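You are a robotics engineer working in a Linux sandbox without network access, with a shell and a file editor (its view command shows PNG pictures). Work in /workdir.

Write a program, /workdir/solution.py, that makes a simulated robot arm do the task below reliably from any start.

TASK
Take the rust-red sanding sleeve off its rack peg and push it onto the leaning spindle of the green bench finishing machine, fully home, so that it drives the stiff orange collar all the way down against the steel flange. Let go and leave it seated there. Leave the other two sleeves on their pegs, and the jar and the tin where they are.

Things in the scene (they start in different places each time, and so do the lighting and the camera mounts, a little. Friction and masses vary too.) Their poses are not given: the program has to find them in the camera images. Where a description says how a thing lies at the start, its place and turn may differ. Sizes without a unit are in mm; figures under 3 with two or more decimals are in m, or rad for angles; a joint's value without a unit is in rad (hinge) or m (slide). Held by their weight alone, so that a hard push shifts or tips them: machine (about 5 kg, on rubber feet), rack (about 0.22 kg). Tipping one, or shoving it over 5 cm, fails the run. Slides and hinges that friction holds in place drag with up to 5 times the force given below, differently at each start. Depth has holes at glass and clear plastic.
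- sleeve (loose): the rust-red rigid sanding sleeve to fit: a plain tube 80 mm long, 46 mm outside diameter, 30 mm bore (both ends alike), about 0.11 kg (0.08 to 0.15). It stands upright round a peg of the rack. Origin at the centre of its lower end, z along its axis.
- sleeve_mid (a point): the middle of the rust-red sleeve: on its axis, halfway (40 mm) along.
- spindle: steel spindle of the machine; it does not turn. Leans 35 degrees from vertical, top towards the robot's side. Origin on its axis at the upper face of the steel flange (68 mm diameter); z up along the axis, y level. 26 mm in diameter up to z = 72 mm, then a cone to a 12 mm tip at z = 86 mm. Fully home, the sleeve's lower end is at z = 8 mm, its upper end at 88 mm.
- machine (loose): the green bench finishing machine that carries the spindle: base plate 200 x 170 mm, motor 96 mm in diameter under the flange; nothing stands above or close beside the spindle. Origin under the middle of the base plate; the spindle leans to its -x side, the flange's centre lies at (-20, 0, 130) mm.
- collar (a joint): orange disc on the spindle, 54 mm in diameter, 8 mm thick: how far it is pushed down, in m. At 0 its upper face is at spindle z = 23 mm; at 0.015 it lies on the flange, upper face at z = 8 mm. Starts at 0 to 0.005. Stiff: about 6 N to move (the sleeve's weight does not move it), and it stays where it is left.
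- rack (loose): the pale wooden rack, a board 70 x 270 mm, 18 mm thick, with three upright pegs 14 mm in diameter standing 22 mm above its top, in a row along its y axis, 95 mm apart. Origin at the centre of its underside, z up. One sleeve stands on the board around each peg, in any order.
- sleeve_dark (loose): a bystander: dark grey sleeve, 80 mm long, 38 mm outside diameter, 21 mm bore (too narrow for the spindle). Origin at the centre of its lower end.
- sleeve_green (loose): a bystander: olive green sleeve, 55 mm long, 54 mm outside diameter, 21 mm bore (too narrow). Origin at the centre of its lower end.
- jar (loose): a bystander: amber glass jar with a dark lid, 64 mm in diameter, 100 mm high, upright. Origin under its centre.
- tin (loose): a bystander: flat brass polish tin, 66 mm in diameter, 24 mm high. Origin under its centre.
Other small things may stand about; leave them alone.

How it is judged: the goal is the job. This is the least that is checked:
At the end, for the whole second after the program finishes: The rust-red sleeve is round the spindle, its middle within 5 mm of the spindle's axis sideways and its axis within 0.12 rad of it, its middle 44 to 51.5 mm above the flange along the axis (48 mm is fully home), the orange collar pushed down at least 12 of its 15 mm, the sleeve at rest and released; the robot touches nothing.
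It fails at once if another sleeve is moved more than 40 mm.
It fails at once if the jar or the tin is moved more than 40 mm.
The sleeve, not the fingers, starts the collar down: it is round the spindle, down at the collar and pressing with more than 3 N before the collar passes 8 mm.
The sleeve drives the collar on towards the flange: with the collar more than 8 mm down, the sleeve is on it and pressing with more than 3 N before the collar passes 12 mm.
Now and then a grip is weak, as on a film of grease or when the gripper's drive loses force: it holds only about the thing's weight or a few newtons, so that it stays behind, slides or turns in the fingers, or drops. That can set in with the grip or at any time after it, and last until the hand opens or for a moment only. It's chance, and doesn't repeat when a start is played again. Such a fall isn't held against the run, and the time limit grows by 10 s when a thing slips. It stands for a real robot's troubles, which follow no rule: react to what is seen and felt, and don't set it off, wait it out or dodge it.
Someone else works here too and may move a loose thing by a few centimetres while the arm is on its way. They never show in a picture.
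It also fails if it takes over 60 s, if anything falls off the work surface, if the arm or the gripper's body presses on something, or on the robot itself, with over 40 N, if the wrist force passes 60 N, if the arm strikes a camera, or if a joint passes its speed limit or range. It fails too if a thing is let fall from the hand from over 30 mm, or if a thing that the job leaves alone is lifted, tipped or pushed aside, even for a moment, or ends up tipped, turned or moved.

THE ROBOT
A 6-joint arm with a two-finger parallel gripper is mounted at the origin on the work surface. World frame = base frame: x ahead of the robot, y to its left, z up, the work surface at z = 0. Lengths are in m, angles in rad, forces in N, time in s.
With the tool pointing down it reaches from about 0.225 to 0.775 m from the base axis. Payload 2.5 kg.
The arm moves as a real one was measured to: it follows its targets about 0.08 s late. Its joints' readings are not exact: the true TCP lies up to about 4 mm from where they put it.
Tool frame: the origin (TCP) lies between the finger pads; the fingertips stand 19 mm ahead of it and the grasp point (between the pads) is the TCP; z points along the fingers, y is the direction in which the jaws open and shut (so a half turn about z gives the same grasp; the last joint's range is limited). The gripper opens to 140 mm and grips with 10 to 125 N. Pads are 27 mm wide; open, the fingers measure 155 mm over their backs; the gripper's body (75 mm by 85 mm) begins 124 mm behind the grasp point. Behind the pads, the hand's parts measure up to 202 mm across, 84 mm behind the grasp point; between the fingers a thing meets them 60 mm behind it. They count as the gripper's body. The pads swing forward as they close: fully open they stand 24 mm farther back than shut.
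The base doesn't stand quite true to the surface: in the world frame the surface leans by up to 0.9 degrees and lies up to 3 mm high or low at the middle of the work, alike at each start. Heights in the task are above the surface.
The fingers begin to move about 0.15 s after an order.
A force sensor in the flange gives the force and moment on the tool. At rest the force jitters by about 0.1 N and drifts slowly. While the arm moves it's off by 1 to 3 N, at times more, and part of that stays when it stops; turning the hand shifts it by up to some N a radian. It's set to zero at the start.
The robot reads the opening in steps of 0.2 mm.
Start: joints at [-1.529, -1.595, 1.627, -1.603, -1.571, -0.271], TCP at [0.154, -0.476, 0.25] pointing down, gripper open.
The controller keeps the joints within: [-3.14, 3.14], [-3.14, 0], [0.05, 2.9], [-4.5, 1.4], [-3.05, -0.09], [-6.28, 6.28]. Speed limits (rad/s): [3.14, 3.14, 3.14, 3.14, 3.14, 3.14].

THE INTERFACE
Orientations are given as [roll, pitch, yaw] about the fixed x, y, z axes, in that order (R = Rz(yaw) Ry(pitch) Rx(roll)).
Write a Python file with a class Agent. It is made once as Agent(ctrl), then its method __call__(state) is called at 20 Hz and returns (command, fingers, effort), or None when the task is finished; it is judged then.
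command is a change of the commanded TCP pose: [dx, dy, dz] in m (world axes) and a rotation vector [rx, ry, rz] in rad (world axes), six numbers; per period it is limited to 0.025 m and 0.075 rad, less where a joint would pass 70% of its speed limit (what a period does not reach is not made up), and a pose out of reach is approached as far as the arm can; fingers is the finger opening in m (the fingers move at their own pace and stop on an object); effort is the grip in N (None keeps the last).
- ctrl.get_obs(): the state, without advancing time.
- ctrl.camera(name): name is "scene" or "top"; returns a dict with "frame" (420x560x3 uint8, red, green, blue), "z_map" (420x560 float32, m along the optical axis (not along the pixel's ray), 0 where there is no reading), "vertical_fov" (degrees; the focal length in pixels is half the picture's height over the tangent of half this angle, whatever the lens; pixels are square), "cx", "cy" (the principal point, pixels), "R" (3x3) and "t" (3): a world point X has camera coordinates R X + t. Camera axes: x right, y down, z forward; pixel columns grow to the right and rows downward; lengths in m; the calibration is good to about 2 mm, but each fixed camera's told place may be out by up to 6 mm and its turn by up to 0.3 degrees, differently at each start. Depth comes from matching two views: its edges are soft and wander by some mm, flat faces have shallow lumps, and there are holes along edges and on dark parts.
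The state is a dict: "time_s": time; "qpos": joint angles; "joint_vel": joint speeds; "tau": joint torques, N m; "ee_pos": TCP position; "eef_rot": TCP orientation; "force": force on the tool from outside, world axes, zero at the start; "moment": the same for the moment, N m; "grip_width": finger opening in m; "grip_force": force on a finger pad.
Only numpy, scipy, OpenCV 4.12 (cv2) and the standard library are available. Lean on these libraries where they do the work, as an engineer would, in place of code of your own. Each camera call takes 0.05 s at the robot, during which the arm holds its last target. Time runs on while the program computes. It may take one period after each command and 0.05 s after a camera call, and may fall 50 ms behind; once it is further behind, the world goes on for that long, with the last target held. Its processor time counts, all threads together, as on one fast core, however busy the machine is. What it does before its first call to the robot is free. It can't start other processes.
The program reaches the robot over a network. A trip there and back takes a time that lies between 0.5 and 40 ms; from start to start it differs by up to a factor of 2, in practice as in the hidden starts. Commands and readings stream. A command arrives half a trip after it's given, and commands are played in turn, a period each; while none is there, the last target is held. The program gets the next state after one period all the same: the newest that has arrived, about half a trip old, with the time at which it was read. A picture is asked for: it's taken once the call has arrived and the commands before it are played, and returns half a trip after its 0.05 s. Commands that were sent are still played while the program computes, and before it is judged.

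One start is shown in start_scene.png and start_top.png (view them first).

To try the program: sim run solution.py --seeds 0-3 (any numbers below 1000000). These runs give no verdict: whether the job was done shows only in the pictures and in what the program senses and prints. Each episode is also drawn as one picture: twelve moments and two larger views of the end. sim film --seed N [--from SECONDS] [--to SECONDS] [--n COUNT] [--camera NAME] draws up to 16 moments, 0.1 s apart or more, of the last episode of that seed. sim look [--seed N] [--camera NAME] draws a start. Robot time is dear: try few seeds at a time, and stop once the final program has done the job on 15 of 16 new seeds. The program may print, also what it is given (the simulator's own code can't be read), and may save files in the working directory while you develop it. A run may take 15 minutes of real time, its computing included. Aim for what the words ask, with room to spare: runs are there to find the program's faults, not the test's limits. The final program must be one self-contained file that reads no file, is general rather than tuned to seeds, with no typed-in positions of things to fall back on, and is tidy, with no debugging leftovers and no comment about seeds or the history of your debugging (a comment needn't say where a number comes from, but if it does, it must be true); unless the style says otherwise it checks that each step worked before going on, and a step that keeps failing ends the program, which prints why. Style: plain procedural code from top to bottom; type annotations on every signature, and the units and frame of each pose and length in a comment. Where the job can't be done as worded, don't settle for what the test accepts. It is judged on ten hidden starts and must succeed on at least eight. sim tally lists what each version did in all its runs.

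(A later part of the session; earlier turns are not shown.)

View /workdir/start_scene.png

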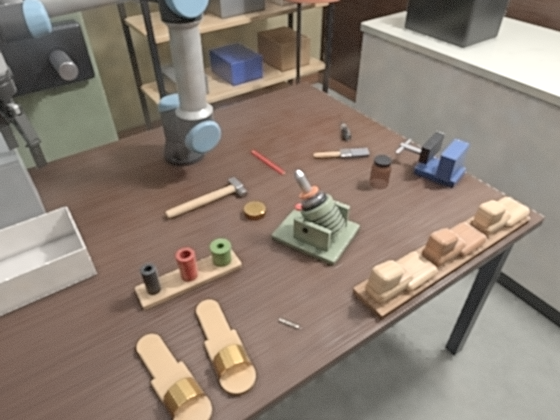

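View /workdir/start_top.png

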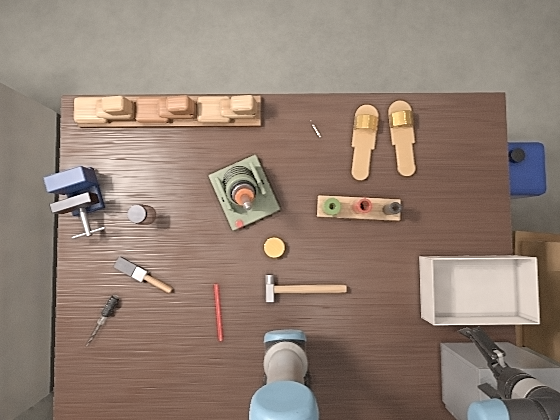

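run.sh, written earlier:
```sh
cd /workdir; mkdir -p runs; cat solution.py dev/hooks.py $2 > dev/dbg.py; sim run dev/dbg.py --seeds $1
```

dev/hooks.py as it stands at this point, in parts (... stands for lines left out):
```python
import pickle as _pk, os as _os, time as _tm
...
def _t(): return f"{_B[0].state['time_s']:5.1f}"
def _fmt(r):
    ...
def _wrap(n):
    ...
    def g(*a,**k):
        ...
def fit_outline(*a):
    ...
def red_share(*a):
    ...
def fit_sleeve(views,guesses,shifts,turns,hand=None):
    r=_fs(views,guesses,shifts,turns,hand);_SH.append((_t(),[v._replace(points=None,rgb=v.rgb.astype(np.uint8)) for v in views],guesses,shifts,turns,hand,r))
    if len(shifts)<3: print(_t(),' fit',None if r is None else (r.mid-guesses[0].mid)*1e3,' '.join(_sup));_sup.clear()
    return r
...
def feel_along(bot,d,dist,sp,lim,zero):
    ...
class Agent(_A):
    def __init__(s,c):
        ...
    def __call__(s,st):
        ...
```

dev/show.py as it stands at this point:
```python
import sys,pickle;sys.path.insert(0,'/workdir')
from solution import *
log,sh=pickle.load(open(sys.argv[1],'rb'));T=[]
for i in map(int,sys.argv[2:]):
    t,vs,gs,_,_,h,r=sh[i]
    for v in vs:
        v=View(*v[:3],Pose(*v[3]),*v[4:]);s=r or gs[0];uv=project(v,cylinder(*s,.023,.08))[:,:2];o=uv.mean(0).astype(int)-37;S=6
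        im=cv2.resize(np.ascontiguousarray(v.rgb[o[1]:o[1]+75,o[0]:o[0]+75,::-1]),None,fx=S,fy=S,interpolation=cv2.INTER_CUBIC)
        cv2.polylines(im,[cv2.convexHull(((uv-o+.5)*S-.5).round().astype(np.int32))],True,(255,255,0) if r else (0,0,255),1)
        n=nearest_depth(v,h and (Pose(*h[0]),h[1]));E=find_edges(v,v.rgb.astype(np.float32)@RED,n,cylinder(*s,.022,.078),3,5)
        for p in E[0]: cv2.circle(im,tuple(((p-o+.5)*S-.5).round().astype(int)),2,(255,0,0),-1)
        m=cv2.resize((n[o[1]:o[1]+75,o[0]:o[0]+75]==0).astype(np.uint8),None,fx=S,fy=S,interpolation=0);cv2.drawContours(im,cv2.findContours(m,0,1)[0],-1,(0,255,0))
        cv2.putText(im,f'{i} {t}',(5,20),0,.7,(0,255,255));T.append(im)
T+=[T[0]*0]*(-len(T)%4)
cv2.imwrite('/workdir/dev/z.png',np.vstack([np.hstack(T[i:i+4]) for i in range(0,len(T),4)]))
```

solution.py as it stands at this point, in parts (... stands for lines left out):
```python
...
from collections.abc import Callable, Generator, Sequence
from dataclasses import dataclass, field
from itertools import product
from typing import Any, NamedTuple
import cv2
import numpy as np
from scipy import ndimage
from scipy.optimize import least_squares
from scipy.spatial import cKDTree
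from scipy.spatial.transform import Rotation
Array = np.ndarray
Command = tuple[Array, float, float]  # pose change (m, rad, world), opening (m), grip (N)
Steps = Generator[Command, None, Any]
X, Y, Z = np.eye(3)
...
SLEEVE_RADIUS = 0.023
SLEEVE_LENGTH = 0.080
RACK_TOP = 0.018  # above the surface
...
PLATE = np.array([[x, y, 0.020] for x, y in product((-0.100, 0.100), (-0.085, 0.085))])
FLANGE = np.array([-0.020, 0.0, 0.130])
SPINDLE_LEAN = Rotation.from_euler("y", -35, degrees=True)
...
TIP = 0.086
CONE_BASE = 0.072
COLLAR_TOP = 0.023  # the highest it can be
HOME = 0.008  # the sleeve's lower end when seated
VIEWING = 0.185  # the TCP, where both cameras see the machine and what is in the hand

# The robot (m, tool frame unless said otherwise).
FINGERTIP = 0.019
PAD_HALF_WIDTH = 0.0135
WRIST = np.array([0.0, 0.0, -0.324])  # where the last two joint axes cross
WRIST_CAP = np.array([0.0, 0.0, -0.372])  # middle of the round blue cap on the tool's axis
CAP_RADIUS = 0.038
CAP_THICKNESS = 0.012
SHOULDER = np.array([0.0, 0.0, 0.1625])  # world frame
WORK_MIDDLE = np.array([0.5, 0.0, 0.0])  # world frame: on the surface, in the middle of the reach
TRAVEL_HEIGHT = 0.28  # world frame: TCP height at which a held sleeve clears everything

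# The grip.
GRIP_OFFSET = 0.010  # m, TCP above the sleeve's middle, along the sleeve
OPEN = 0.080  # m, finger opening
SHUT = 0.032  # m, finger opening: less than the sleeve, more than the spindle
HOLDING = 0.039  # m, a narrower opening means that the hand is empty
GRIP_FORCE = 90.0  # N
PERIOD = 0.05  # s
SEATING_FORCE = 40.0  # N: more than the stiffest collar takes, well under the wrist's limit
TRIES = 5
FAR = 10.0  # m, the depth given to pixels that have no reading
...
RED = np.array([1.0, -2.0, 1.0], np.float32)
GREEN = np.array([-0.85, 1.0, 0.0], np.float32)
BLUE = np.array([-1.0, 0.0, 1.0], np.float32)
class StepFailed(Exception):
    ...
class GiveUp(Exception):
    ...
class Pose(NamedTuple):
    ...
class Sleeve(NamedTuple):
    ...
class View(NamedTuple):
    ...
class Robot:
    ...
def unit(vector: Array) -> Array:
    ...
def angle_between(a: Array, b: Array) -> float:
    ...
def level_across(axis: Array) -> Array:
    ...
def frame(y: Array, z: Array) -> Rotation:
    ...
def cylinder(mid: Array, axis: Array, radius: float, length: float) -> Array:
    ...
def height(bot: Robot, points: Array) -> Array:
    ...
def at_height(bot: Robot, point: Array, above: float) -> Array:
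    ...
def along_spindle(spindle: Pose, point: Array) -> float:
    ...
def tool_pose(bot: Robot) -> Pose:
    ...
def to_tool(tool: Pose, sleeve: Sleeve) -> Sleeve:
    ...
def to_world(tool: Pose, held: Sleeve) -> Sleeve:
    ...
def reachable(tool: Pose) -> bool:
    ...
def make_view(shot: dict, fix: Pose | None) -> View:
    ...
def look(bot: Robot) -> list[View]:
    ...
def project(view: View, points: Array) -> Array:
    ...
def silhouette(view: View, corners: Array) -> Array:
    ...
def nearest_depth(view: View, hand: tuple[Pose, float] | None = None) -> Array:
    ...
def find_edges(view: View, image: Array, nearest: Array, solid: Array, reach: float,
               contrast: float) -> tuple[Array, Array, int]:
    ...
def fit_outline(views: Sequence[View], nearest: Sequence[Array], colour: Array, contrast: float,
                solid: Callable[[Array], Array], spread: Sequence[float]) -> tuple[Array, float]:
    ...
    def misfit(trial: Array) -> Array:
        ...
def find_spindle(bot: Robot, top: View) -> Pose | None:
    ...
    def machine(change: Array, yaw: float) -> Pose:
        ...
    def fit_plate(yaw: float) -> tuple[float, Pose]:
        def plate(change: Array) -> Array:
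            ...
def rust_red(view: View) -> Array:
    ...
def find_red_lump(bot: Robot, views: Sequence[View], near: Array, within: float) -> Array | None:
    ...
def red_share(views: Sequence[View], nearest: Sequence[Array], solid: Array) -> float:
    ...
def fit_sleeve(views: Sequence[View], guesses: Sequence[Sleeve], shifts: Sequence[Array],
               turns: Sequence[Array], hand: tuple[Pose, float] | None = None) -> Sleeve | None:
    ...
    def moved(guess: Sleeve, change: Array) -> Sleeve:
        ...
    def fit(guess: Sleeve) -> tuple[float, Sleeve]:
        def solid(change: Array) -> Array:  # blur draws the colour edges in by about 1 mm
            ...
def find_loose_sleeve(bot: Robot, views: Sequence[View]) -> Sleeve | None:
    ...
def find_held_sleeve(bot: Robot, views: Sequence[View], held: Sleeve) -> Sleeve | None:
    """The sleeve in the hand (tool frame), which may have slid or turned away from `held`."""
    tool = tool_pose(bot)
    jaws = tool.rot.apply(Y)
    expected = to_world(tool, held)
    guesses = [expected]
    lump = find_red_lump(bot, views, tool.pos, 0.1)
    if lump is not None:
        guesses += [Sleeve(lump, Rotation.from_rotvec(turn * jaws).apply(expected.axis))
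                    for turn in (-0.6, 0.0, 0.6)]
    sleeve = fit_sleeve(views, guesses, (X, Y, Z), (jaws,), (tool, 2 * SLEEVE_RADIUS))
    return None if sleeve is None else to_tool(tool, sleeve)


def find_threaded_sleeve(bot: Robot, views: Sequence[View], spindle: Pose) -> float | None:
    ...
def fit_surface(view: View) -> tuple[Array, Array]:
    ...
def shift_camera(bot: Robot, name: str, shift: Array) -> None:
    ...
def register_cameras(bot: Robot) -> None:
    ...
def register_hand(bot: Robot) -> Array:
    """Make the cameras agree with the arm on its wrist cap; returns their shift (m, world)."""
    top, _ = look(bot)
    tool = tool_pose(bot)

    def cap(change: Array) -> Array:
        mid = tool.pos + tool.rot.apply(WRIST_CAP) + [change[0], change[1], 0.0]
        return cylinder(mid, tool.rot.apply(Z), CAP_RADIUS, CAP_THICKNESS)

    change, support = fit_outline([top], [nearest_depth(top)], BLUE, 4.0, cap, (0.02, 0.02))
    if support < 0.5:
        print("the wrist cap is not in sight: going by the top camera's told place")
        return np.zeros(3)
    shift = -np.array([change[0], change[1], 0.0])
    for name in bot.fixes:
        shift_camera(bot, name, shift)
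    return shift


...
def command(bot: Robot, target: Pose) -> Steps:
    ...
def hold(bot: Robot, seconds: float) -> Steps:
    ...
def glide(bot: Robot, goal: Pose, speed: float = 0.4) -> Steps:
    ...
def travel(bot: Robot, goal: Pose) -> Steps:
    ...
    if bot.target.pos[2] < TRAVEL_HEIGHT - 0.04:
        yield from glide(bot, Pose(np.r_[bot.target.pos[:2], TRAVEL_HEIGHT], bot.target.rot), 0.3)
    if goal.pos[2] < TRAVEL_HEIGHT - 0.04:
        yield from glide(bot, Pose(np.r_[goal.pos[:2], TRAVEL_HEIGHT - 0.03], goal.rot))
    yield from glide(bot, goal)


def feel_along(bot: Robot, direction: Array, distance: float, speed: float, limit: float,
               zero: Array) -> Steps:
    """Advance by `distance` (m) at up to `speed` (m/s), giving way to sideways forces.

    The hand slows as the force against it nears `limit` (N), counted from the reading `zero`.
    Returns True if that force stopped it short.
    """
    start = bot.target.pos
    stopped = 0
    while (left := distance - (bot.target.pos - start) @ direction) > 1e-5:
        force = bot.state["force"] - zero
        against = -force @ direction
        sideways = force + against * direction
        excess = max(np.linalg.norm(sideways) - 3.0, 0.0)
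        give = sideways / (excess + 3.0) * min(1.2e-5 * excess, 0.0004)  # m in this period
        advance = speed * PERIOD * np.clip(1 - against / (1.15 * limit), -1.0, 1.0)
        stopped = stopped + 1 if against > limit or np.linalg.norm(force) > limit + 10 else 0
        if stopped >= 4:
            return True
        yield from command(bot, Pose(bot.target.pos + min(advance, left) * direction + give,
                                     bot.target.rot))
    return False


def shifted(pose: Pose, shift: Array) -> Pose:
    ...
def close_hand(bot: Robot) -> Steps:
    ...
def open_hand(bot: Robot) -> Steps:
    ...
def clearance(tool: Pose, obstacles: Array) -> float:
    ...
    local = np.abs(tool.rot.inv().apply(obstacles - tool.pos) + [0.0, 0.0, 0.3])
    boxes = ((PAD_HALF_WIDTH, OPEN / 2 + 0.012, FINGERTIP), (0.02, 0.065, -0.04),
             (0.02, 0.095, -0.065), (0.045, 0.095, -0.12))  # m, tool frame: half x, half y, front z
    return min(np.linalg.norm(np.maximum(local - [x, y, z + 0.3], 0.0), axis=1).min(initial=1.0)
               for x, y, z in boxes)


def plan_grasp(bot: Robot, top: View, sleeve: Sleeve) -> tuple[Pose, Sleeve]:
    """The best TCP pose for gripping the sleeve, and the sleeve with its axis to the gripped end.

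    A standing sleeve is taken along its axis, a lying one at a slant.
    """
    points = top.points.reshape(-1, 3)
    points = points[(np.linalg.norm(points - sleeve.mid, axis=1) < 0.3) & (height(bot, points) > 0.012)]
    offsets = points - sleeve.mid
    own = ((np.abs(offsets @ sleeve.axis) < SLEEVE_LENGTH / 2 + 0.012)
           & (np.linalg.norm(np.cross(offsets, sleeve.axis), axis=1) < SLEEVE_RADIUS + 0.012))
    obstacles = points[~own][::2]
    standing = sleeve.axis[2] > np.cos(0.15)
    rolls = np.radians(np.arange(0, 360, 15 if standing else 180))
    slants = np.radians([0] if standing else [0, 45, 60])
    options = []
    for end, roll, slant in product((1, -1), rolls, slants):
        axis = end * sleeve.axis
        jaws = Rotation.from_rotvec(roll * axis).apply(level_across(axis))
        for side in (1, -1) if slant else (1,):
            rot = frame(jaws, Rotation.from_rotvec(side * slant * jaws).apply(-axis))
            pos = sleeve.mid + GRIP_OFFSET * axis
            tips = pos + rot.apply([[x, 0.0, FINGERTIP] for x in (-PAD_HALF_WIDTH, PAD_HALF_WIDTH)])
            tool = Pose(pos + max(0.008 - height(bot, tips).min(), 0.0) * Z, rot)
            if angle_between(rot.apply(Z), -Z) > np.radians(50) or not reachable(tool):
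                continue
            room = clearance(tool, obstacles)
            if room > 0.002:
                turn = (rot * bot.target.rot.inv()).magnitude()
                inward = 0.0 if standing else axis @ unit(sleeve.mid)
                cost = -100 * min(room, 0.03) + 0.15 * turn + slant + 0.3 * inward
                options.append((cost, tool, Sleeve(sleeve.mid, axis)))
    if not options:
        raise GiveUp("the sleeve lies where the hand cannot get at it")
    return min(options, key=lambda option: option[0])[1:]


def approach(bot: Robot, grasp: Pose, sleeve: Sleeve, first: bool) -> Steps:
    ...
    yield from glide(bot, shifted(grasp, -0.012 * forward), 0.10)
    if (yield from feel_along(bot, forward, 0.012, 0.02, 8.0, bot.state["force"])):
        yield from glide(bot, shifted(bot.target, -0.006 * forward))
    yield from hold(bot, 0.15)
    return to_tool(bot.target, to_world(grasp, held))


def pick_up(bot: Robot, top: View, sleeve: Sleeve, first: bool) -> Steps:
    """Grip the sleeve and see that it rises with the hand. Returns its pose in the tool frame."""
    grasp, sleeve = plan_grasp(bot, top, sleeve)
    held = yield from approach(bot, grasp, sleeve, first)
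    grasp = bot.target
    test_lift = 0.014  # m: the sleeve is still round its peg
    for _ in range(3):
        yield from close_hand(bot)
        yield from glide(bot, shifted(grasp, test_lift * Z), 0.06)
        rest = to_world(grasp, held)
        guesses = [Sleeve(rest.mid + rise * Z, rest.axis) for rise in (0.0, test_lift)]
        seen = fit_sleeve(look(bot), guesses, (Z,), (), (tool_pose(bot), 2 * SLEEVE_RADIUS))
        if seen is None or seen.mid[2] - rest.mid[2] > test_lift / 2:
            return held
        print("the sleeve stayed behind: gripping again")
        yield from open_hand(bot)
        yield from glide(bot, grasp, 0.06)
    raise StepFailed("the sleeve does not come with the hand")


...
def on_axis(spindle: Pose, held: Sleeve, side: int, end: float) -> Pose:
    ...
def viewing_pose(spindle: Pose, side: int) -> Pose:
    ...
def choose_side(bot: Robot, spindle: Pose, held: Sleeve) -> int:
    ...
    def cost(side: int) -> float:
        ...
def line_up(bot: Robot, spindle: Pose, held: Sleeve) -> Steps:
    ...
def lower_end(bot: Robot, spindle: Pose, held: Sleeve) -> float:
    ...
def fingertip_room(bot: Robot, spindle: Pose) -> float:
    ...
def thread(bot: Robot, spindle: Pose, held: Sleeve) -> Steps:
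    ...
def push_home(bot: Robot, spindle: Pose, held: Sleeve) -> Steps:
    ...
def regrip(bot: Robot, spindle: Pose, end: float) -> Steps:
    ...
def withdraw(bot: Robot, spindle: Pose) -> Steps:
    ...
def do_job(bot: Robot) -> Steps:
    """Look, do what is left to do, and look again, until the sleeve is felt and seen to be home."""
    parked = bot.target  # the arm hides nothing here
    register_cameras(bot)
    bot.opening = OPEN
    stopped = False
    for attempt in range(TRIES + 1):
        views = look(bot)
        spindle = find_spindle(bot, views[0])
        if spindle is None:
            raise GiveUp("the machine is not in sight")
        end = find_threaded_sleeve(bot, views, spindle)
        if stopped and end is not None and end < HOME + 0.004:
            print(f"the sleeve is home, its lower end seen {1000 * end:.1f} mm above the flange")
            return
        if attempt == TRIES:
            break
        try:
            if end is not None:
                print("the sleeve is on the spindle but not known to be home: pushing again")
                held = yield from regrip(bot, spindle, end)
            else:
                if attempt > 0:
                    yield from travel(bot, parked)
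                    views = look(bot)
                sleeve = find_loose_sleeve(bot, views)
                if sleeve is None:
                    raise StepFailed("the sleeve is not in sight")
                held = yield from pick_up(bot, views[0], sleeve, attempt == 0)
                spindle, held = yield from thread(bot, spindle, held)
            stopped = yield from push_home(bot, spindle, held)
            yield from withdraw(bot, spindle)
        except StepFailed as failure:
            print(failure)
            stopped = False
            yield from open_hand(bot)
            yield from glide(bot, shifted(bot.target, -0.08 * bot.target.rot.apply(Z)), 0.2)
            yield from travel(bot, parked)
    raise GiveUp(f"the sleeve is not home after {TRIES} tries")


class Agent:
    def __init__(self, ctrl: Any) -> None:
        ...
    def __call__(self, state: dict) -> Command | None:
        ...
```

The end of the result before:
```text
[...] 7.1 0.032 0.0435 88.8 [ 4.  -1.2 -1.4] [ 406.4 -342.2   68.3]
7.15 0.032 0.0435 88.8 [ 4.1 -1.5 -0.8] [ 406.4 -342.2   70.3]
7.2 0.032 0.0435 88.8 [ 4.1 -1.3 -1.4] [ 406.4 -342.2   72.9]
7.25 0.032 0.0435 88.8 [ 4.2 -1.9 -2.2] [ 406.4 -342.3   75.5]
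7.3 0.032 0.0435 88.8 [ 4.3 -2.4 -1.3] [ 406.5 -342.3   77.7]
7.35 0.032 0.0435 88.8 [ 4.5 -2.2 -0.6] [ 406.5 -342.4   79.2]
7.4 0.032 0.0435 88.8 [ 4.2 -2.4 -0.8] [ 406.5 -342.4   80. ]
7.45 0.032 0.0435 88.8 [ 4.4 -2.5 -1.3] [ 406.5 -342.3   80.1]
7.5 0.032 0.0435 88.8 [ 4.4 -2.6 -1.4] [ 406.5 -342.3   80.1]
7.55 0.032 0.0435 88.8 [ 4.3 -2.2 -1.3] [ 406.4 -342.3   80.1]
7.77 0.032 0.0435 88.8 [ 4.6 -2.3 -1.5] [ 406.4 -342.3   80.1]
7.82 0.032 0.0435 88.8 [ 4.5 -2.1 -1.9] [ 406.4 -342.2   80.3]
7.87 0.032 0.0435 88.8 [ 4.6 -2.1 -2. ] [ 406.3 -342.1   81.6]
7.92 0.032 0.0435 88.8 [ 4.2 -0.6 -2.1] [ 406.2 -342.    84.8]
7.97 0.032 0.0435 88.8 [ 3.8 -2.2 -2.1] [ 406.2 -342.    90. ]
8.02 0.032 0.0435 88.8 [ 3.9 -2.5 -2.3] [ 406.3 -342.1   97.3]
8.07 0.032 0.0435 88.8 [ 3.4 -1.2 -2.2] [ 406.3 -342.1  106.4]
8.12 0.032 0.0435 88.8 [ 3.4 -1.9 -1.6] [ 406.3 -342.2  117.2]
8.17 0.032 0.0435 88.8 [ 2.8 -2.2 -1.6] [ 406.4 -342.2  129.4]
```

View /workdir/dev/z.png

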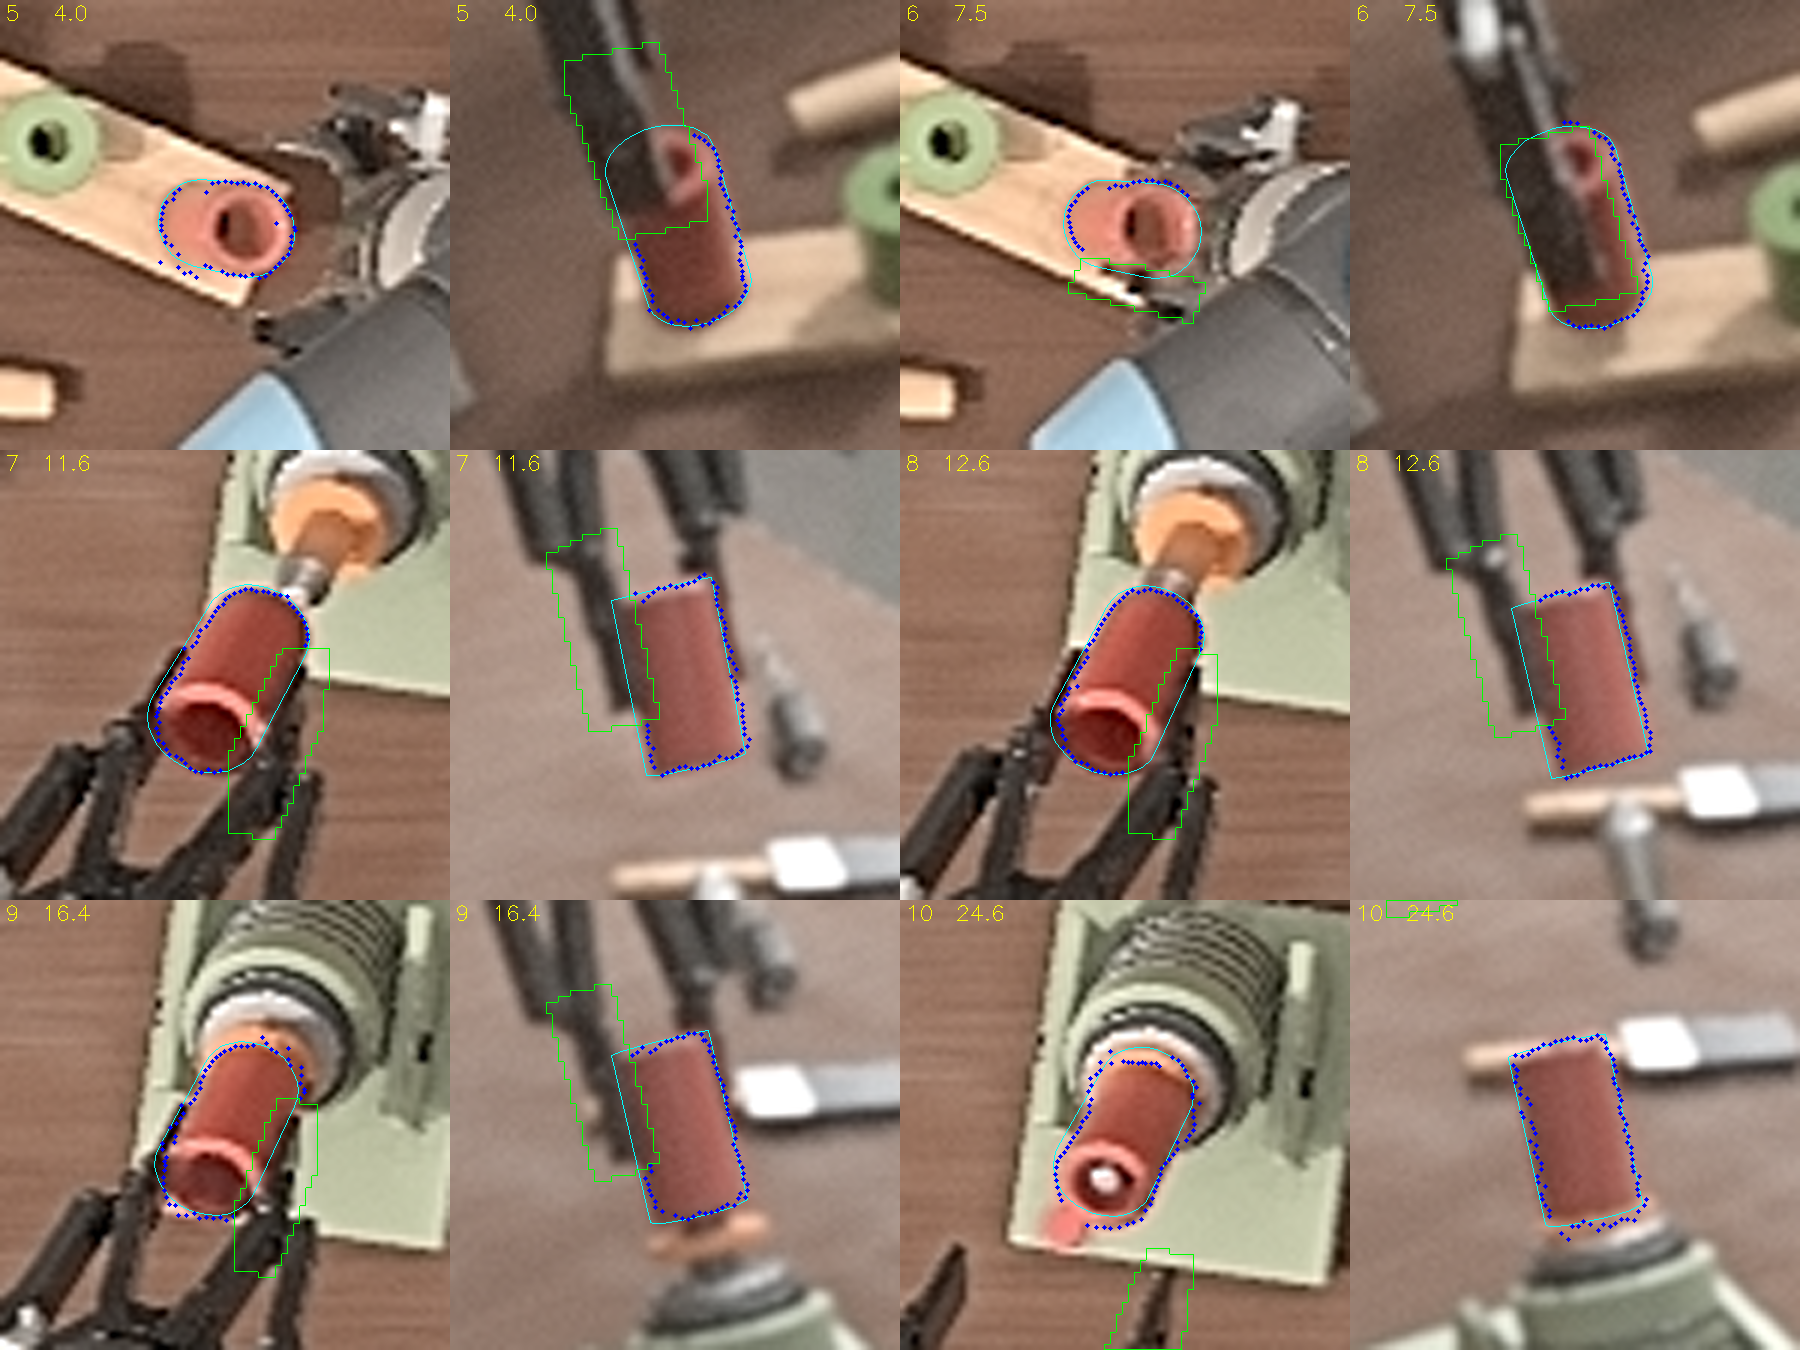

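```bash
cd /workdir; rm runs/*6775*; cat > dev/inj_cal.py <<'E'

def do_job(bot):
    register_cameras(bot);bot.opening=OPEN;views=look(bot);sl=find_loose_sleeve(bot,views)
    g,sl=plan_grasp(bot,views[0],sl);held=yield from approach(bot,g,sl,False);g=bot.target
    yield from close_hand(bot)
    for p in ([.45,-.3,.17],[.62,-.2,.17],[.36,.3,.17]):
        M=[]
        for yaw in (-45,-135,-225):
            yield from travel(bot,Pose(np.array(p)+[0,0,.08],Rotation.from_euler('xyz',[180,0,yaw],True)))
            views=look(bot);tool=tool_pose(bot);lump=find_red_lump(bot,views,tool.pos,.1)
            s=_fs(views,[Sleeve(lump,Z)],(X,Y,Z),(),(tool,.046));M.append((s.mid-tool.pos)*1e3)
            cap=lambda c:cylinder(tool.pos+tool.rot.apply(WRIST_CAP)+[c[0],c[1],0],Z,CAP_RADIUS+c[2],CAP_THICKNESS)
            c,su=_fo([views[0]],[nearest_depth(views[0])],BLUE,4.,cap,(.02,.02,.005))
            P=views[0].points;m=(views[0].rgb@BLUE>30)&(np.linalg.norm(P[...,:2]-tool.pos[:2],axis=-1)<.025)
            print(p,yaw,'sleeve',M[-1],'cap',c*1e3,round(su,2),'h',round(1e3*(np.median(P[m][:,2])-tool.pos[2]),1),_sup[-2:],'q1',bot.state['qpos'][0]*57.3);_sup.clear()
        print('  axis',(M[0]+M[2])/2)
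    _SH.clear()
E
bash dev/run.sh 2-3 dev/inj_cal.py | grep -v " fit "
```

```text
seed 2: ran (32.46 s, 0.17 s of it while the program computed)
  peaks (forces smoothed over 0.04 s; joint_speed as a share of its limit): {'wrist_N': 37.28, 'joint_speed': 0.54}
  printed:
      0.0 find_loose_sleeve S[ 611.9 -234.7   56.3] ax[  0.2  -0.8 100. ] 0.92 0.62 0.40 0.88 0.55 s0.93
      0.0 plan_grasp P[ 611.9 -234.8   66.3] [179.9   0.4 -90.6] S[ 611.9 -234.7   56.3] ax[  0.2  -0.8 100. ] 
      6.6  feel 12.0 went 12.0 side 0.0 Fa 0.5 Fl 0.9 False 
    [0.45, -0.3, 0.17] -45 sleeve [ 10.2  -2.5 -11.9] cap [ 6.2  4.9 -0.8] 0.86 h 380.2 ['0.46', 's0.99'] q1 -48.0439872
    [0.45, -0.3, 0.17] -135 sleeve [  7.8  -3.  -12.3] cap [ 6.1  4.9 -0.8] 0.86 h 380.1 ['0.50', 's0.98'] q1 -48.039173999999996
    [0.45, -0.3, 0.17] -225 sleeve [  7.7   1.2 -11.5] cap [ 6.1  4.8 -0.9] 0.84 h 379.9 ['0.52', 's0.98'] q1 -48.039173999999996
      axis [  9.   -0.7 -11.7]
    [0.62, -0.2, 0.17] -45 sleeve [ 10.9  -2.9 -12.2] cap [ 3.1  3.  -1.1] 0.9 h 380.0 ['0.47', 's1.00'] q1 -29.7510768
    [0.62, -0.2, 0.17] -135 sleeve [14.5 -4.5 -6.6] cap [ 3.   3.1 -1. ] 0.91 h 379.9 ['0.41', 's1.00'] q1 -29.7510768
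    [0.62, -0.2, 0.17] -225 sleeve [  8.    0.5 -12.3] cap [ 3.   3.  -1.1] 0.89 h 380.0 ['0.47', 's1.00'] q1 -29.7510768
      axis [  9.4  -1.2 -12.2]
    giving up: the arm cannot reach the pose it needs
     31.1 saved /workdir/runs/2178392.pkl
seed 3: ran (22.62 s, 0.16 s of it while the program computed)
  peaks (forces smoothed over 0.04 s; joint_speed as a share of its limit): {'wrist_N': 8.37, 'joint_speed': 0.49}
  printed:
      0.0 find_loose_sleeve S[ 458.1 -176.6   58.2] ax[  0.3  -0.2 100. ] 1.00 0.53 0.95 0.80 0.58 s0.94
      0.0 plan_grasp P[ 458.2 -176.6   68.2] [ 179.8    0.  -114.7] S[ 458.1 -176.6   58.2] ax[  0.3  -0.2 100. ] 
      6.2  feel 12.0 went 12.0 side 0.0 Fa 0.8 Fl 0.6 False 
    [0.45, -0.3, 0.17] -45 sleeve [  1.2  -3.7 -12.6] cap [ 1.6  2.7 -0.8] 0.87 h 381.1 ['0.51', 's1.00'] q1 -48.0405492
    [0.45, -0.3, 0.17] -135 sleeve [  5.9  -4.  -12.7] cap [ 1.6  2.7 -0.8] 0.86 h 381.2 ['0.46', 's1.00'] q1 -48.0398616
    [0.45, -0.3, 0.17] -225 sleeve [  5.2  -7.7 -12. ] cap [ 1.6  2.8 -0.7] 0.9 h 381.1 ['0.49', 's1.00'] q1 -48.0398616
      axis [  3.2  -5.7 -12.3]
    giving up: the arm cannot reach the pose it needs
     21.3 saved /workdir/runs/2178233.pkl
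seed 2 drawn, picture: /workdir/pics/film_15_2.png
seed 3 drawn, picture: /workdir/pics/film_15_3.png
2 run
```

```bash
cd /workdir; python3 -c "
import pickle,numpy as np
log,_=pickle.load(open('runs/2178392.pkl','rb'))
for st,p,w in log:
    if 7<st['time_s']<8.2 or np.linalg.norm(st['force'])>12: print(round(st['time_s'],2),round(w,4),round(st['grip_width'],4),round(st['grip_force'],1),st['force'].round(1),(st['ee_pos']*1e3).round(1))
print(log[-1][0]['qpos'])
"
```

View /workdir/pics/film_13_0.png

```text
7.03 0.0503 0.061 0.0 [-0.5 -0.7  0. ] [ 611.5 -234.3   66.3]
7.08 0.0471 0.058 0.0 [-0.7 -0.6  0.3] [ 611.5 -234.3   66.3]
7.13 0.044 0.0547 0.0 [-0.7 -1.   0.1] [ 611.5 -234.3   66.3]
7.18 0.032 0.0515 0.8 [-4.2 -1.2  1.5] [ 611.4 -234.3   66.3]
7.23 0.032 0.0485 1.3 [-5.7 -1.9  2. ] [ 611.5 -234.3   66.3]
7.28 0.032 0.0453 3.4 [-6.2 -1.9  2.7] [ 611.5 -234.3   66.3]
7.33 0.032 0.0435 71.8 [-3.1 -0.2 11.2] [ 611.6 -234.4   66.6]
7.38 0.032 0.043 88.3 [-1.5 -0.7  5. ] [ 611.7 -234.5   66.8]
7.43 0.032 0.043 88.4 [-1.8 -0.7  4.9] [ 611.7 -234.5   66.8]
7.48 0.032 0.043 88.4 [-1.8 -0.5  4.8] [ 611.7 -234.5   66.8]
7.53 0.032 0.043 88.4 [-1.6 -0.8  5.1] [ 611.7 -234.5   66.8]
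7.58 0.032 0.043 88.4 [-1.6 -0.4  4.8] [ 611.7 -234.5   66.8]
7.63 0.032 0.043 88.7 [-0.7 -0.7 -1.3] [ 611.6 -234.4   66.9]
7.68 0.032 0.043 88.7 [-0.6 -1.3 -2.5] [ 611.4 -234.2   67.7]
7.73 0.032 0.043 88.7 [-0.6 -0.7 -3. ] [ 611.2 -234.1   70.3]
7.78 0.032 0.043 88.7 [-1.6 -0.5 -3.1] [ 611.2 -234.1   75. ]
7.83 0.032 0.043 88.7 [-0.6 -2.4 -2.4] [ 611.2 -234.1   81.5]
7.88 0.032 0.043 88.7 [-1.1 -2.1 -2.1] [ 611.3 -234.1   89.7]
7.93 0.032 0.043 88.7 [-1.2 -1.5 -2. ] [ 611.3 -234.2   99.6]
7.98 0.032 0.043 88.7 [-0.8 -0.7 -1.2] [ 611.4 -234.2  110.8]
8.03 0.032 0.043 88.7 [-0.8 -0.1 -1.7] [ 611.4 -234.2  123.1]
8.08 0.032 0.043 88.7 [-0.8 -0.3 -0.9] [ 611.5 -234.2  136.4]
8.13 0.032 0.043 88.7 [-0.4 -0.6 -1.2] [ 611.6 -234.3  150.4]
8.18 0.032 0.043 88.7 [-0.4 -1.7 -0.6] [ 611.6 -234.3  164.8]
26.12 0.032 0.043 92.2 [ 12.4 -31.7  30.3] [465.5  98.4 251.3]
26.18 0.032 0.043 93.0 [-4.8 -1.1 31.4] [460.8 108.5 252.5]
26.32 0.032 0.043 91.9 [  8.5 -28.8  23.5] [444.7 137.  251.3]
26.38 0.032 0.043 91.8 [ 4.4 -1.6 13.6] [440.1 148.3 252.1]
[-0.713136 -2.589708  2.10786  -1.08024  -1.3452    6.282192]
```

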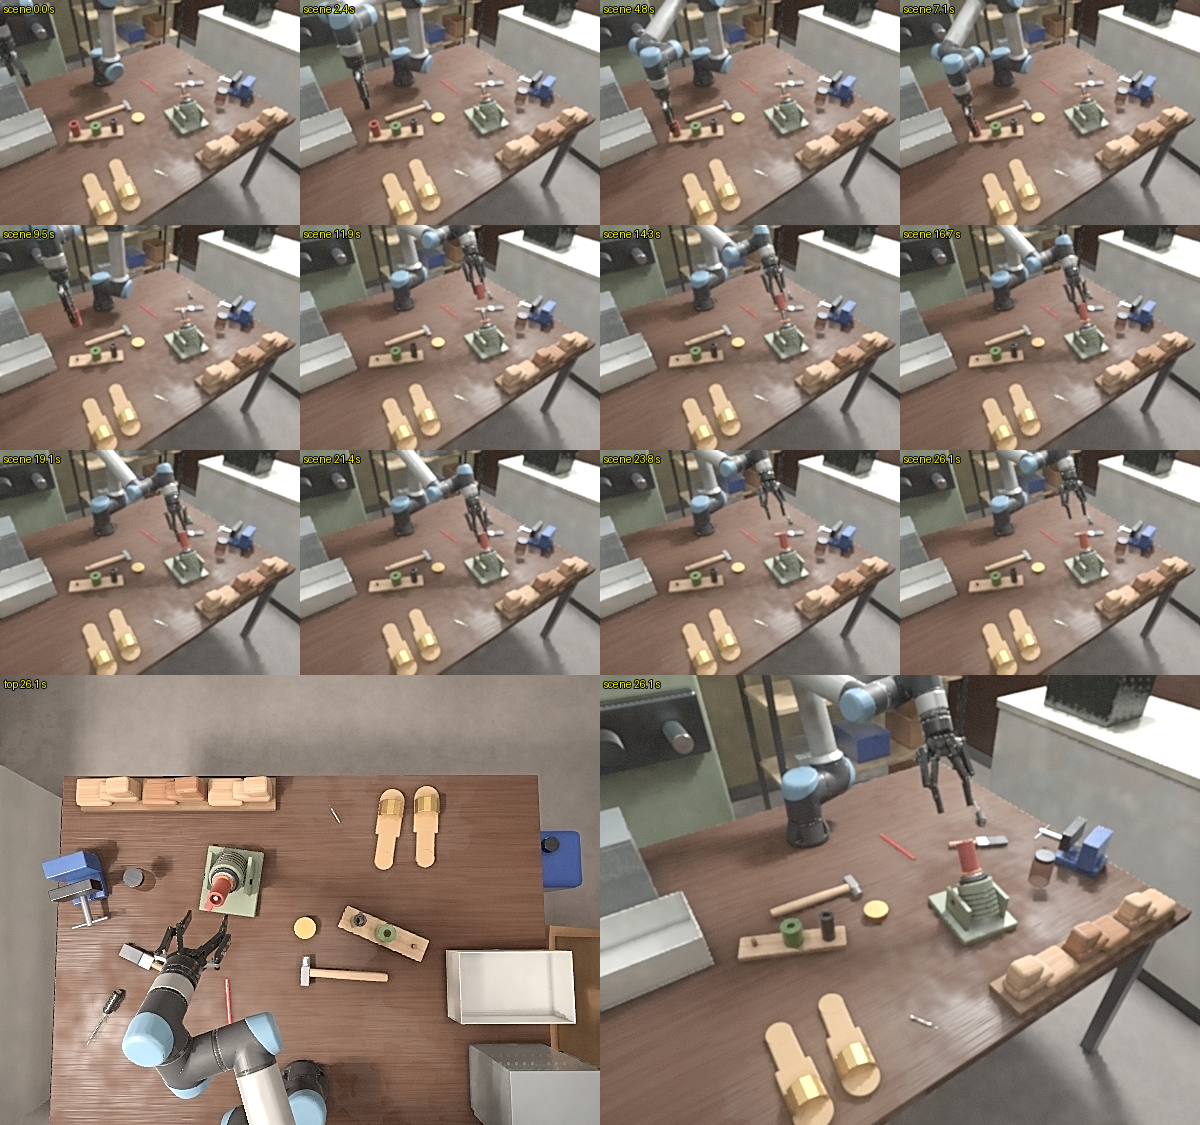

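```bash
cd /workdir; cat > dev/rp.py <<'E'
s=open('/workdir/solution.py').read()
def rep(a,b):
    global s
    assert s.count(a)==1,a
    s=s.replace(a,b)
def between(a,b,new):
    global s
    i=s.index(a);j=s.index(b,i);s=s[:i]+new+s[j:]
def save(): open('/workdir/solution.py','w').write(s)
E
cat > dev/ed2.py <<'E'
from rp import *
rep('''WRIST_CAP = np.array([0.0, 0.0, -0.372])  # middle of the round blue cap on the tool's axis
''','''WRIST_CAP = np.array([0.0, 0.0, -0.372])  # the tool's axis, level with the wrist's round blue cap
CAP_INSET = 0.007  # with the tool pointing down, the cap lies this much nearer the shoulder
''')
rep('''    tool = tool_pose(bot)

    def cap(change: Array) -> Array:
        mid = tool.pos + tool.rot.apply(WRIST_CAP) + [change[0], change[1], 0.0]
        return cylinder(mid, tool.rot.apply(Z), CAP_RADIUS, CAP_THICKNESS)
''','''    tool = tool_pose(bot)
    outward = Rotation.from_euler("z", bot.state["qpos"][0]).apply(X)
    mid = tool.pos + tool.rot.apply(WRIST_CAP) - CAP_INSET * outward

    def cap(change: Array) -> Array:
        return cylinder(mid + np.r_[change, 0.0], tool.rot.apply(Z), CAP_RADIUS, CAP_THICKNESS)
''')
rep("shift = -np.array([change[0], change[1], 0.0])","shift = -np.r_[change, 0.0]")
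between("def pick_up(","# ------",'''def stays_behind(bot: Robot, sleeve: Sleeve) -> Steps:
    """Lift the closed hand a little. Returns True if the sleeve is seen not to rise with it."""
    lift = 0.014  # m: the sleeve is still round its peg
    low = fit_sleeve(look(bot), [sleeve], (X, Y), (), (tool_pose(bot), 2 * SLEEVE_RADIUS))
    yield from glide(bot, shifted(bot.target, lift * Z), 0.06)
    if low is None:
        return False
    guesses = [Sleeve(low.mid + rise * Z, low.axis) for rise in (0.0, lift)]
    high = fit_sleeve(look(bot), guesses, (Z,), (), (tool_pose(bot), 2 * SLEEVE_RADIUS))
    return high is not None and high.mid[2] - low.mid[2] < lift / 2


def pick_up(bot: Robot, views: Sequence[View], sleeve: Sleeve, first: bool) -> Steps:
    """Grip the sleeve and see that it rises with the hand. Returns its pose in the tool frame."""
    grasp, sleeve = plan_grasp(bot, views, sleeve)
    held = yield from approach(bot, grasp, sleeve, first)
    grasp = bot.target
    for _ in range(3):
        yield from close_hand(bot)
        if not (yield from stays_behind(bot, to_world(grasp, held))):
            return held
        print("the sleeve stayed behind: gripping again")
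        yield from open_hand(bot)
        yield from glide(bot, grasp, 0.06)
    raise StepFailed("the sleeve does not come with the hand")


''')
rep("def plan_grasp(bot: Robot, top: View, sleeve","def plan_grasp(bot: Robot, views: Sequence[View], sleeve")
rep('''    points = top.points.reshape(-1, 3)
''','''    top, scene = views
    to_camera = unit(scene.camera.pos - sleeve.mid)
    points = top.points.reshape(-1, 3)
''')
rep('''                cost = -100 * min(room, 0.03) + 0.15 * turn + slant + 0.3 * inward
''','''                hiding = abs(jaws @ to_camera)
                cost = -100 * min(room, 0.03) + 0.15 * turn + slant + 0.3 * inward + hiding
''')
rep("pick_up(bot, views[0], sleeve","pick_up(bot, views, sleeve")
rep('''def feel_along(''','''def park(bot: Robot, parked: Pose) -> Steps:
    """Go back to the start, with the jaws the way round that unwinds the last joint."""
    def last_joint(rot: Rotation) -> float:
        turn = (rot * bot.target.rot.inv()).as_rotvec() @ bot.target.rot.apply(Z)
        swing = np.arctan2(parked.pos[1], parked.pos[0]) - bot.state["qpos"][0]
        return abs(bot.state["qpos"][5] + turn + swing)
    rot = min((parked.rot, parked.rot * Rotation.from_euler("z", np.pi)), key=last_joint)
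    yield from travel(bot, Pose(parked.pos, rot))


def feel_along(''')
import rp
rp.s=rp.s.replace("yield from travel(bot, parked)","yield from park(bot, parked)")
save()
E
cd dev; python3 ed2.py; sed -i 's/v._replace(points=None,rgb=v.rgb.astype(np.uint8))/v._replace(points=None,rgb=v.rgb.astype(np.uint8),depth=v.depth.astype(np.float16))/; s/r in _SH\])/r in _SH[:26]])/' hooks.py; sed -i 's/v=View(\*v\[:3\]/v=View(v[0],v[1].astype(np.float32),None/' show.py; rm ../runs/*; bash run.sh 2-7 | grep -v "^      0.0"
```

```text
seed 2: ran (25.37 s, 0.66 s of it while the program computed)
  peaks (forces smoothed over 0.04 s; joint_speed as a share of its limit): {'wrist_N': 42.62, 'joint_speed': 0.37}
  printed:
      4.0 register_hand [-9.4 -0.4 -0. ] 0.88
      4.0  fit [0.2 0.  0. ] 0.81 0.81 s0.92
      5.0  fit [0.1 0.4 0. ] 0.73 0.73 s0.91
      6.9  feel 12.0 went 12.0 side 0.0 Fa 0.5 Fl 1.0 False 
      7.8  fit [0.6 0.9 0. ] 0.42 s0.94
      8.1 GRIPFORCE 33.29727332107723 0.044160000000000005
      8.7  fit [ 0.   0.  13.4] 0.44 0.45 s0.95
     11.7 GRIPFORCE 88.656594328653 0.04301
     12.0 find_spindle P[496.8 115.1 130.9] [  0.5 -34.8  -5.5] 0.29 0.89
     12.0 find_held_sleeve S[-5.7 -3.4  8. ] ax[  4.4   0.  -99.9] 0.71 0.48 0.73 0.46 s1.00
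     13.0 find_spindle P[497.  115.6 130.9] [  0.5 -34.8  -6. ] 0.39 0.88
     13.0 find_held_sleeve S[-4.8 -3.2  8.3] ax[  8.3   0.  -99.7] 0.80 0.54 0.82 0.47 s0.99
     13.7 find_spindle P[497.  115.2 130.9] [  0.5 -34.8  -5.6] 0.40 0.88
     13.7 find_held_sleeve S[-3.2 -2.7  7.6] ax[  9.5   0.  -99.5] 0.79 0.58 0.80 0.53 s0.99
     16.0  feel 33.0 went 33.0 side 0.0 Fa 1.7 Fl 1.4 False 
     17.4  feel 38.0 went 38.0 side 0.0 Fa 1.4 Fl 1.0 False 
     17.6 find_threaded_sleeve 29.4 0.67 0.67 0.68 s1.00
     21.3  feel 29.7 went 23.1 side 0.3 Fa 43.1 Fl 8.0 True [ 0  1  1  1  1  7  7  7  7  7  7  7 15 36 43]
     23.8 find_spindle P[496.8 115.8 130.9] [  0.5 -34.8  -5.5] 0.43 0.93
     23.8 find_threaded_sleeve 6.4 0.88 0.88 0.89 s0.98
    the sleeve is home, its lower end seen 6.4 mm above the flange
     23.8 saved /workdir/runs/2179704.pkl
seed 3: ran (24.21 s, 0.56 s of it while the program computed)
  peaks (forces smoothed over 0.04 s; joint_speed as a share of its limit): {'wrist_N': 43.23, 'joint_speed': 0.5}; upsets: ['machine was moved 25 mm at 10.8 s']
  printed:
      3.5 register_hand [-7.1  3.  -0. ] 0.97
      3.5  fit [ 0.5 -0.4  0. ] 0.72 0.72 s0.94
      4.5  fit [ 0.2 -0.1  0. ] 0.62 0.62 s0.93
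      6.4  feel 12.0 went 12.0 side 0.0 Fa 0.8 Fl 1.0 False 
      7.3  fit [0.1 0.4 0. ] 0.39 s0.80
      8.2  fit [ 0.   0.  13.4] 0.44 0.44 s0.84
     11.2 find_spindle P[562.6 129.3 130. ] [  0.2 -34.8  13.3] 0.86 0.37
     11.2 find_held_sleeve S[0.7 3.3 9. ] ax[  -0.2    0.  -100. ] 0.77 0.75 0.77 0.37 s1.00
     12.2 find_spindle P[562.7 129.4 130. ] [  0.2 -34.8  13. ] 0.87 0.39
     12.2 find_held_sleeve S[0.9 3.5 9.7] ax[  -0.4    0.  -100. ] 0.79 0.57 0.80 0.30 s1.00
     14.6  feel 33.0 went 33.0 side 0.0 Fa 0.8 Fl 1.0 False 
     15.9  feel 38.0 went 38.0 side 0.0 Fa 0.7 Fl 1.4 False 
     16.1 find_threaded_sleeve 29.7 0.66 0.67 0.66 s0.99
     20.1  feel 30.0 went 25.4 side 0.4 Fa 43.6 Fl 10.1 True [ 0  0  0  0  0  0  0 12 12 11 11 12 12 12 20 43]
     22.6 find_spindle P[563.2 129.3 130. ] [  0.2 -34.8  12.8] 0.96 0.50
     22.6 find_threaded_sleeve 4.2 0.88 0.87 0.87 s0.99
    the sleeve is home, its lower end seen 4.2 mm above the flange
     22.6 saved /workdir/runs/2179682.pkl
seed 4: ran (26.66 s, 0.78 s of it while the program computed)
  peaks (forces smoothed over 0.04 s; joint_speed as a share of its limit): {'wrist_N': 42.38, 'joint_speed': 0.38}
  printed:
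      4.2 register_hand [-0.7  1.8 -0. ] 0.98
      4.2  fit [ 0.5 -0.2  0. ] 0.53 0.54 s0.91
      5.3  fit [-0.5  0.1  0. ] 0.49 0.49 s0.89
      7.2  feel 12.0 went 12.0 side 0.0 Fa 0.2 Fl 1.1 False 
      8.2  fit [1.6 1.4 0. ] 0.32 s0.93
      9.0  fit [ 0.  0. 11.] 0.30 0.30 s0.89
     11.8 find_spindle P[593.  148.1 130. ] [  0.3 -34.6  -5.7] 0.49 0.88
     11.8 find_held_sleeve S[-4.  -5.5 11.3] ax[  -0.1    0.  -100. ] 0.67 0.29 0.66 0.31 s0.99
     12.8 find_spindle P[592.9 148.  130. ] [  0.3 -34.6  -5.2] 0.47 0.85
     12.8 find_held_sleeve S[-3.4 -4.5 10.5] ax[  8.2   0.  -99.7] 0.70 0.73 0.73 0.33 s0.99
     13.4 find_spindle P[593.3 148.5 130. ] [  0.2 -34.6  -7. ] 0.46 0.86
     13.4 find_held_sleeve S[-5.  -4.9 11. ] ax[  -0.4    0.  -100. ] 0.74 0.41 0.72 0.42 s0.99
     14.1 find_spindle P[593. 148. 130.] [  0.3 -34.6  -5.5] 0.47 0.85
     14.1 find_held_sleeve S[-4.4 -4.6 11.5] ax[  -0.2    0.  -100. ] 0.67 0.26 0.69 0.28 s0.99
     16.5  feel 33.0 went 33.0 side 0.0 Fa 1.1 Fl 1.8 False 
     17.9  feel 38.0 went 38.0 side 0.0 Fa 1.0 Fl 1.8 False 
     18.1 find_threaded_sleeve 29.4 0.56 0.58 0.57 s1.00
     22.5  feel 30.0 went 27.1 side 1.1 Fa 41.5 Fl 11.9 True [-1  0  0  0  0  0  0 12 13 12 12 13 13 13 13 12 38 41]
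     25.1 find_spindle P[593.  148.1 130. ] [  0.3 -34.6  -5.4] 0.39 0.97
     25.1 find_threaded_sleeve 4.9 0.70 0.72 0.72 s0.99
    the sleeve is home, its lower end seen 4.9 mm above the flange
     25.1 saved /workdir/runs/2179780.pkl
seed 5: ran (24.57 s, 0.57 s of it while the program computed)
  peaks (forces smoothed over 0.04 s; joint_speed as a share of its limit): {'wrist_N': 41.99, 'joint_speed': 0.32}
  printed:
      3.7 register_hand [-5.6 -1.5 -0. ] 0.96
      3.7  fit [-0.6 -0.6  0. ] 0.68 0.68 s0.90
      4.6  fit [ 0.  -0.2  0. ] 0.62 0.62 s0.88
      6.5  feel 12.0 went 12.0 side 0.0 Fa 0.6 Fl 1.0 False 
      7.5  fit [-4.2 -0.6  0. ] 0.35 s0.85
      8.3  fit [ 0.   0.  13.8] 0.35 0.35 s0.86
     11.9 find_spindle P[602.1 160.1 130. ] [  0.3 -34.6   1.5] 0.86 0.25
     11.9 find_held_sleeve S[-4.3 -1.8  7.3] ax[   3.1    0.  -100. ] 0.64 0.39 0.63 0.23 s0.99
     12.8 find_spindle P[602. 160. 130.] [  0.3 -34.6   1.9] 0.83 0.24
     12.8 find_held_sleeve S[-3.9 -1.2  6.9] ax[  4.6   0.  -99.9] 0.67 0.36 0.67 0.26 s0.99
     15.1  feel 33.0 went 33.0 side 0.0 Fa 1.0 Fl 0.9 False 
     16.4  feel 38.0 went 38.0 side 0.0 Fa 1.4 Fl 1.1 False 
     16.6 find_threaded_sleeve 29.8 0.44 0.52 0.53 s0.99
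     20.5  feel 29.9 went 23.9 side 0.7 Fa 41.9 Fl 9.6 True [ 0  0  0  0  0  7  8  7  8  8  8  8  8 28 40  0]
     23.0 find_spindle P[602.3 160.  130. ] [  0.3 -34.6   1.8] 0.95 0.46
     23.0 find_threaded_sleeve 6.0 0.73 0.73 0.74 s0.97
    the sleeve is home, its lower end seen 6.0 mm above the flange
     23.0 saved /workdir/runs/2179698.pkl
seed 6: ran (26.12 s, 0.51 s of it while the program computed)
  peaks (forces smoothed over 0.04 s; joint_speed as a share of its limit): {'wrist_N': 44.08, 'joint_speed': 0.43}
  printed:
      4.5 register_hand [-1.8  2.5 -0. ] 0.98
      4.5  fit [0.7 0.3 0. ] 0.41 0.41 s0.88
      5.6  fit [ 0.5 -0.3  0. ] 0.38 0.37 s0.87
      7.5  feel 12.0 went 12.0 side 0.0 Fa 1.2 Fl 1.1 False 
      8.5  fit [0.5 2.8 0. ] 0.30 s0.88
      9.3  fit [ 0.   0.  13.2] 0.31 0.31 s0.89
     12.4 find_spindle P[534.4 235.1 130.4] [  0.2 -34.8   5.2] 0.85 0.46
     12.4 find_held_sleeve S[-8.4 -6.4 11. ] ax[  -0.8   -0.  -100. ] 0.59 0.58 0.60 0.29 s0.98
     13.4 find_spindle P[534.4 235.  130.4] [  0.2 -34.8   5.2] 0.86 0.46
     13.4 find_held_sleeve S[-8.4 -6.1 11.1] ax[   0.2   -0.  -100. ] 0.64 0.62 0.63 0.26 s0.97
     15.7  feel 33.0 went 33.0 side 0.0 Fa 2.1 Fl 3.1 False 
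     17.1  feel 38.0 went 38.0 side 0.5 Fa 4.9 Fl 5.5 False 
     17.3 find_threaded_sleeve 28.1 0.62 0.60 0.60 s0.99
     22.0  feel 30.0 went 27.2 side 1.1 Fa 41.6 Fl 10.5 True [ 0  0 -1  0  0  0  8  8  8  8  8  9  9  8 16 32 37 40  0]
     24.5 find_spindle P[535.2 234.6 130.4] [  0.2 -34.9   6.4] 0.96 0.14
     24.5 find_threaded_sleeve 3.7 0.75 0.75 0.74 s0.95
    the sleeve is home, its lower end seen 3.7 mm above the flange
     24.5 saved /workdir/runs/2180140.pkl
seed 7: ran (25.9 s, 0.49 s of it while the program computed)
  peaks (forces smoothed over 0.04 s; joint_speed as a share of its limit): {'wrist_N': 41.8, 'joint_speed': 0.29}
  printed:
      3.5 register_hand [-4.7  2.3 -0. ] 0.83
      3.5  fit [0.2 0.4 0. ] 0.73 0.73 s0.89
      4.5  fit [ 0.2 -0.6  0. ] 0.59 0.58 s0.88
      6.4  feel 12.0 went 12.0 side 0.0 Fa 1.0 Fl 0.6 False 
      7.4  fit [-0.2 -0.4  0. ] 0.34 s0.83
      8.2  fit [ 0.   0.  13.7] 0.32 0.32 s0.87
     12.0 find_spindle P[619.3 269.2 130.8] [  0.3 -34.8  -1.6] 0.12 0.76
     12.0 find_held_sleeve S[-6.2 -4.8 11.2] ax[  4.4  -0.  -99.9] 0.67 0.35 0.67 0.29 s1.00
     13.0 find_spindle P[619.  268.3 130.8] [  0.3 -34.8   0.8] 0.81 0.29
     13.0 find_held_sleeve S[-6.5 -4.9 11.6] ax[  4.   -0.  -99.9] 0.62 0.62 0.62 0.27 s1.00
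     15.3  feel 33.0 went 33.0 side 0.0 Fa 1.0 Fl 1.1 False 
     16.7  feel 38.0 went 38.0 side 0.1 Fa 2.9 Fl 3.9 False 
     16.9 find_threaded_sleeve 30.5 0.52 0.49 0.48 s0.99
     21.8  feel 30.0 went 28.3 side 1.0 Fa 40.9 Fl 10.8 True [ 0  0  0  0  0  1  8 12 11 12 12 12 12 12 13 13 20 37 41]
     24.3 find_spindle P[619.3 268.4 130.8] [  0.3 -34.8   1.6] 0.81 0.14
     24.3 find_threaded_sleeve 2.9 0.87 0.85 0.67 s0.98
    the sleeve is home, its lower end seen 2.9 mm above the flange
     24.3 saved /workdir/runs/2180191.pkl
seed 2 drawn, picture: /workdir/pics/film_21_2.png
seed 3 drawn, picture: /workdir/pics/film_21_3.png
seed 4 drawn, picture: /workdir/pics/film_21_4.png
seed 5 drawn, picture: /workdir/pics/film_21_5.png
seed 6 drawn, picture: /workdir/pics/film_21_6.png
seed 7 drawn, picture: /workdir/pics/film_21_7.png
6 run
```

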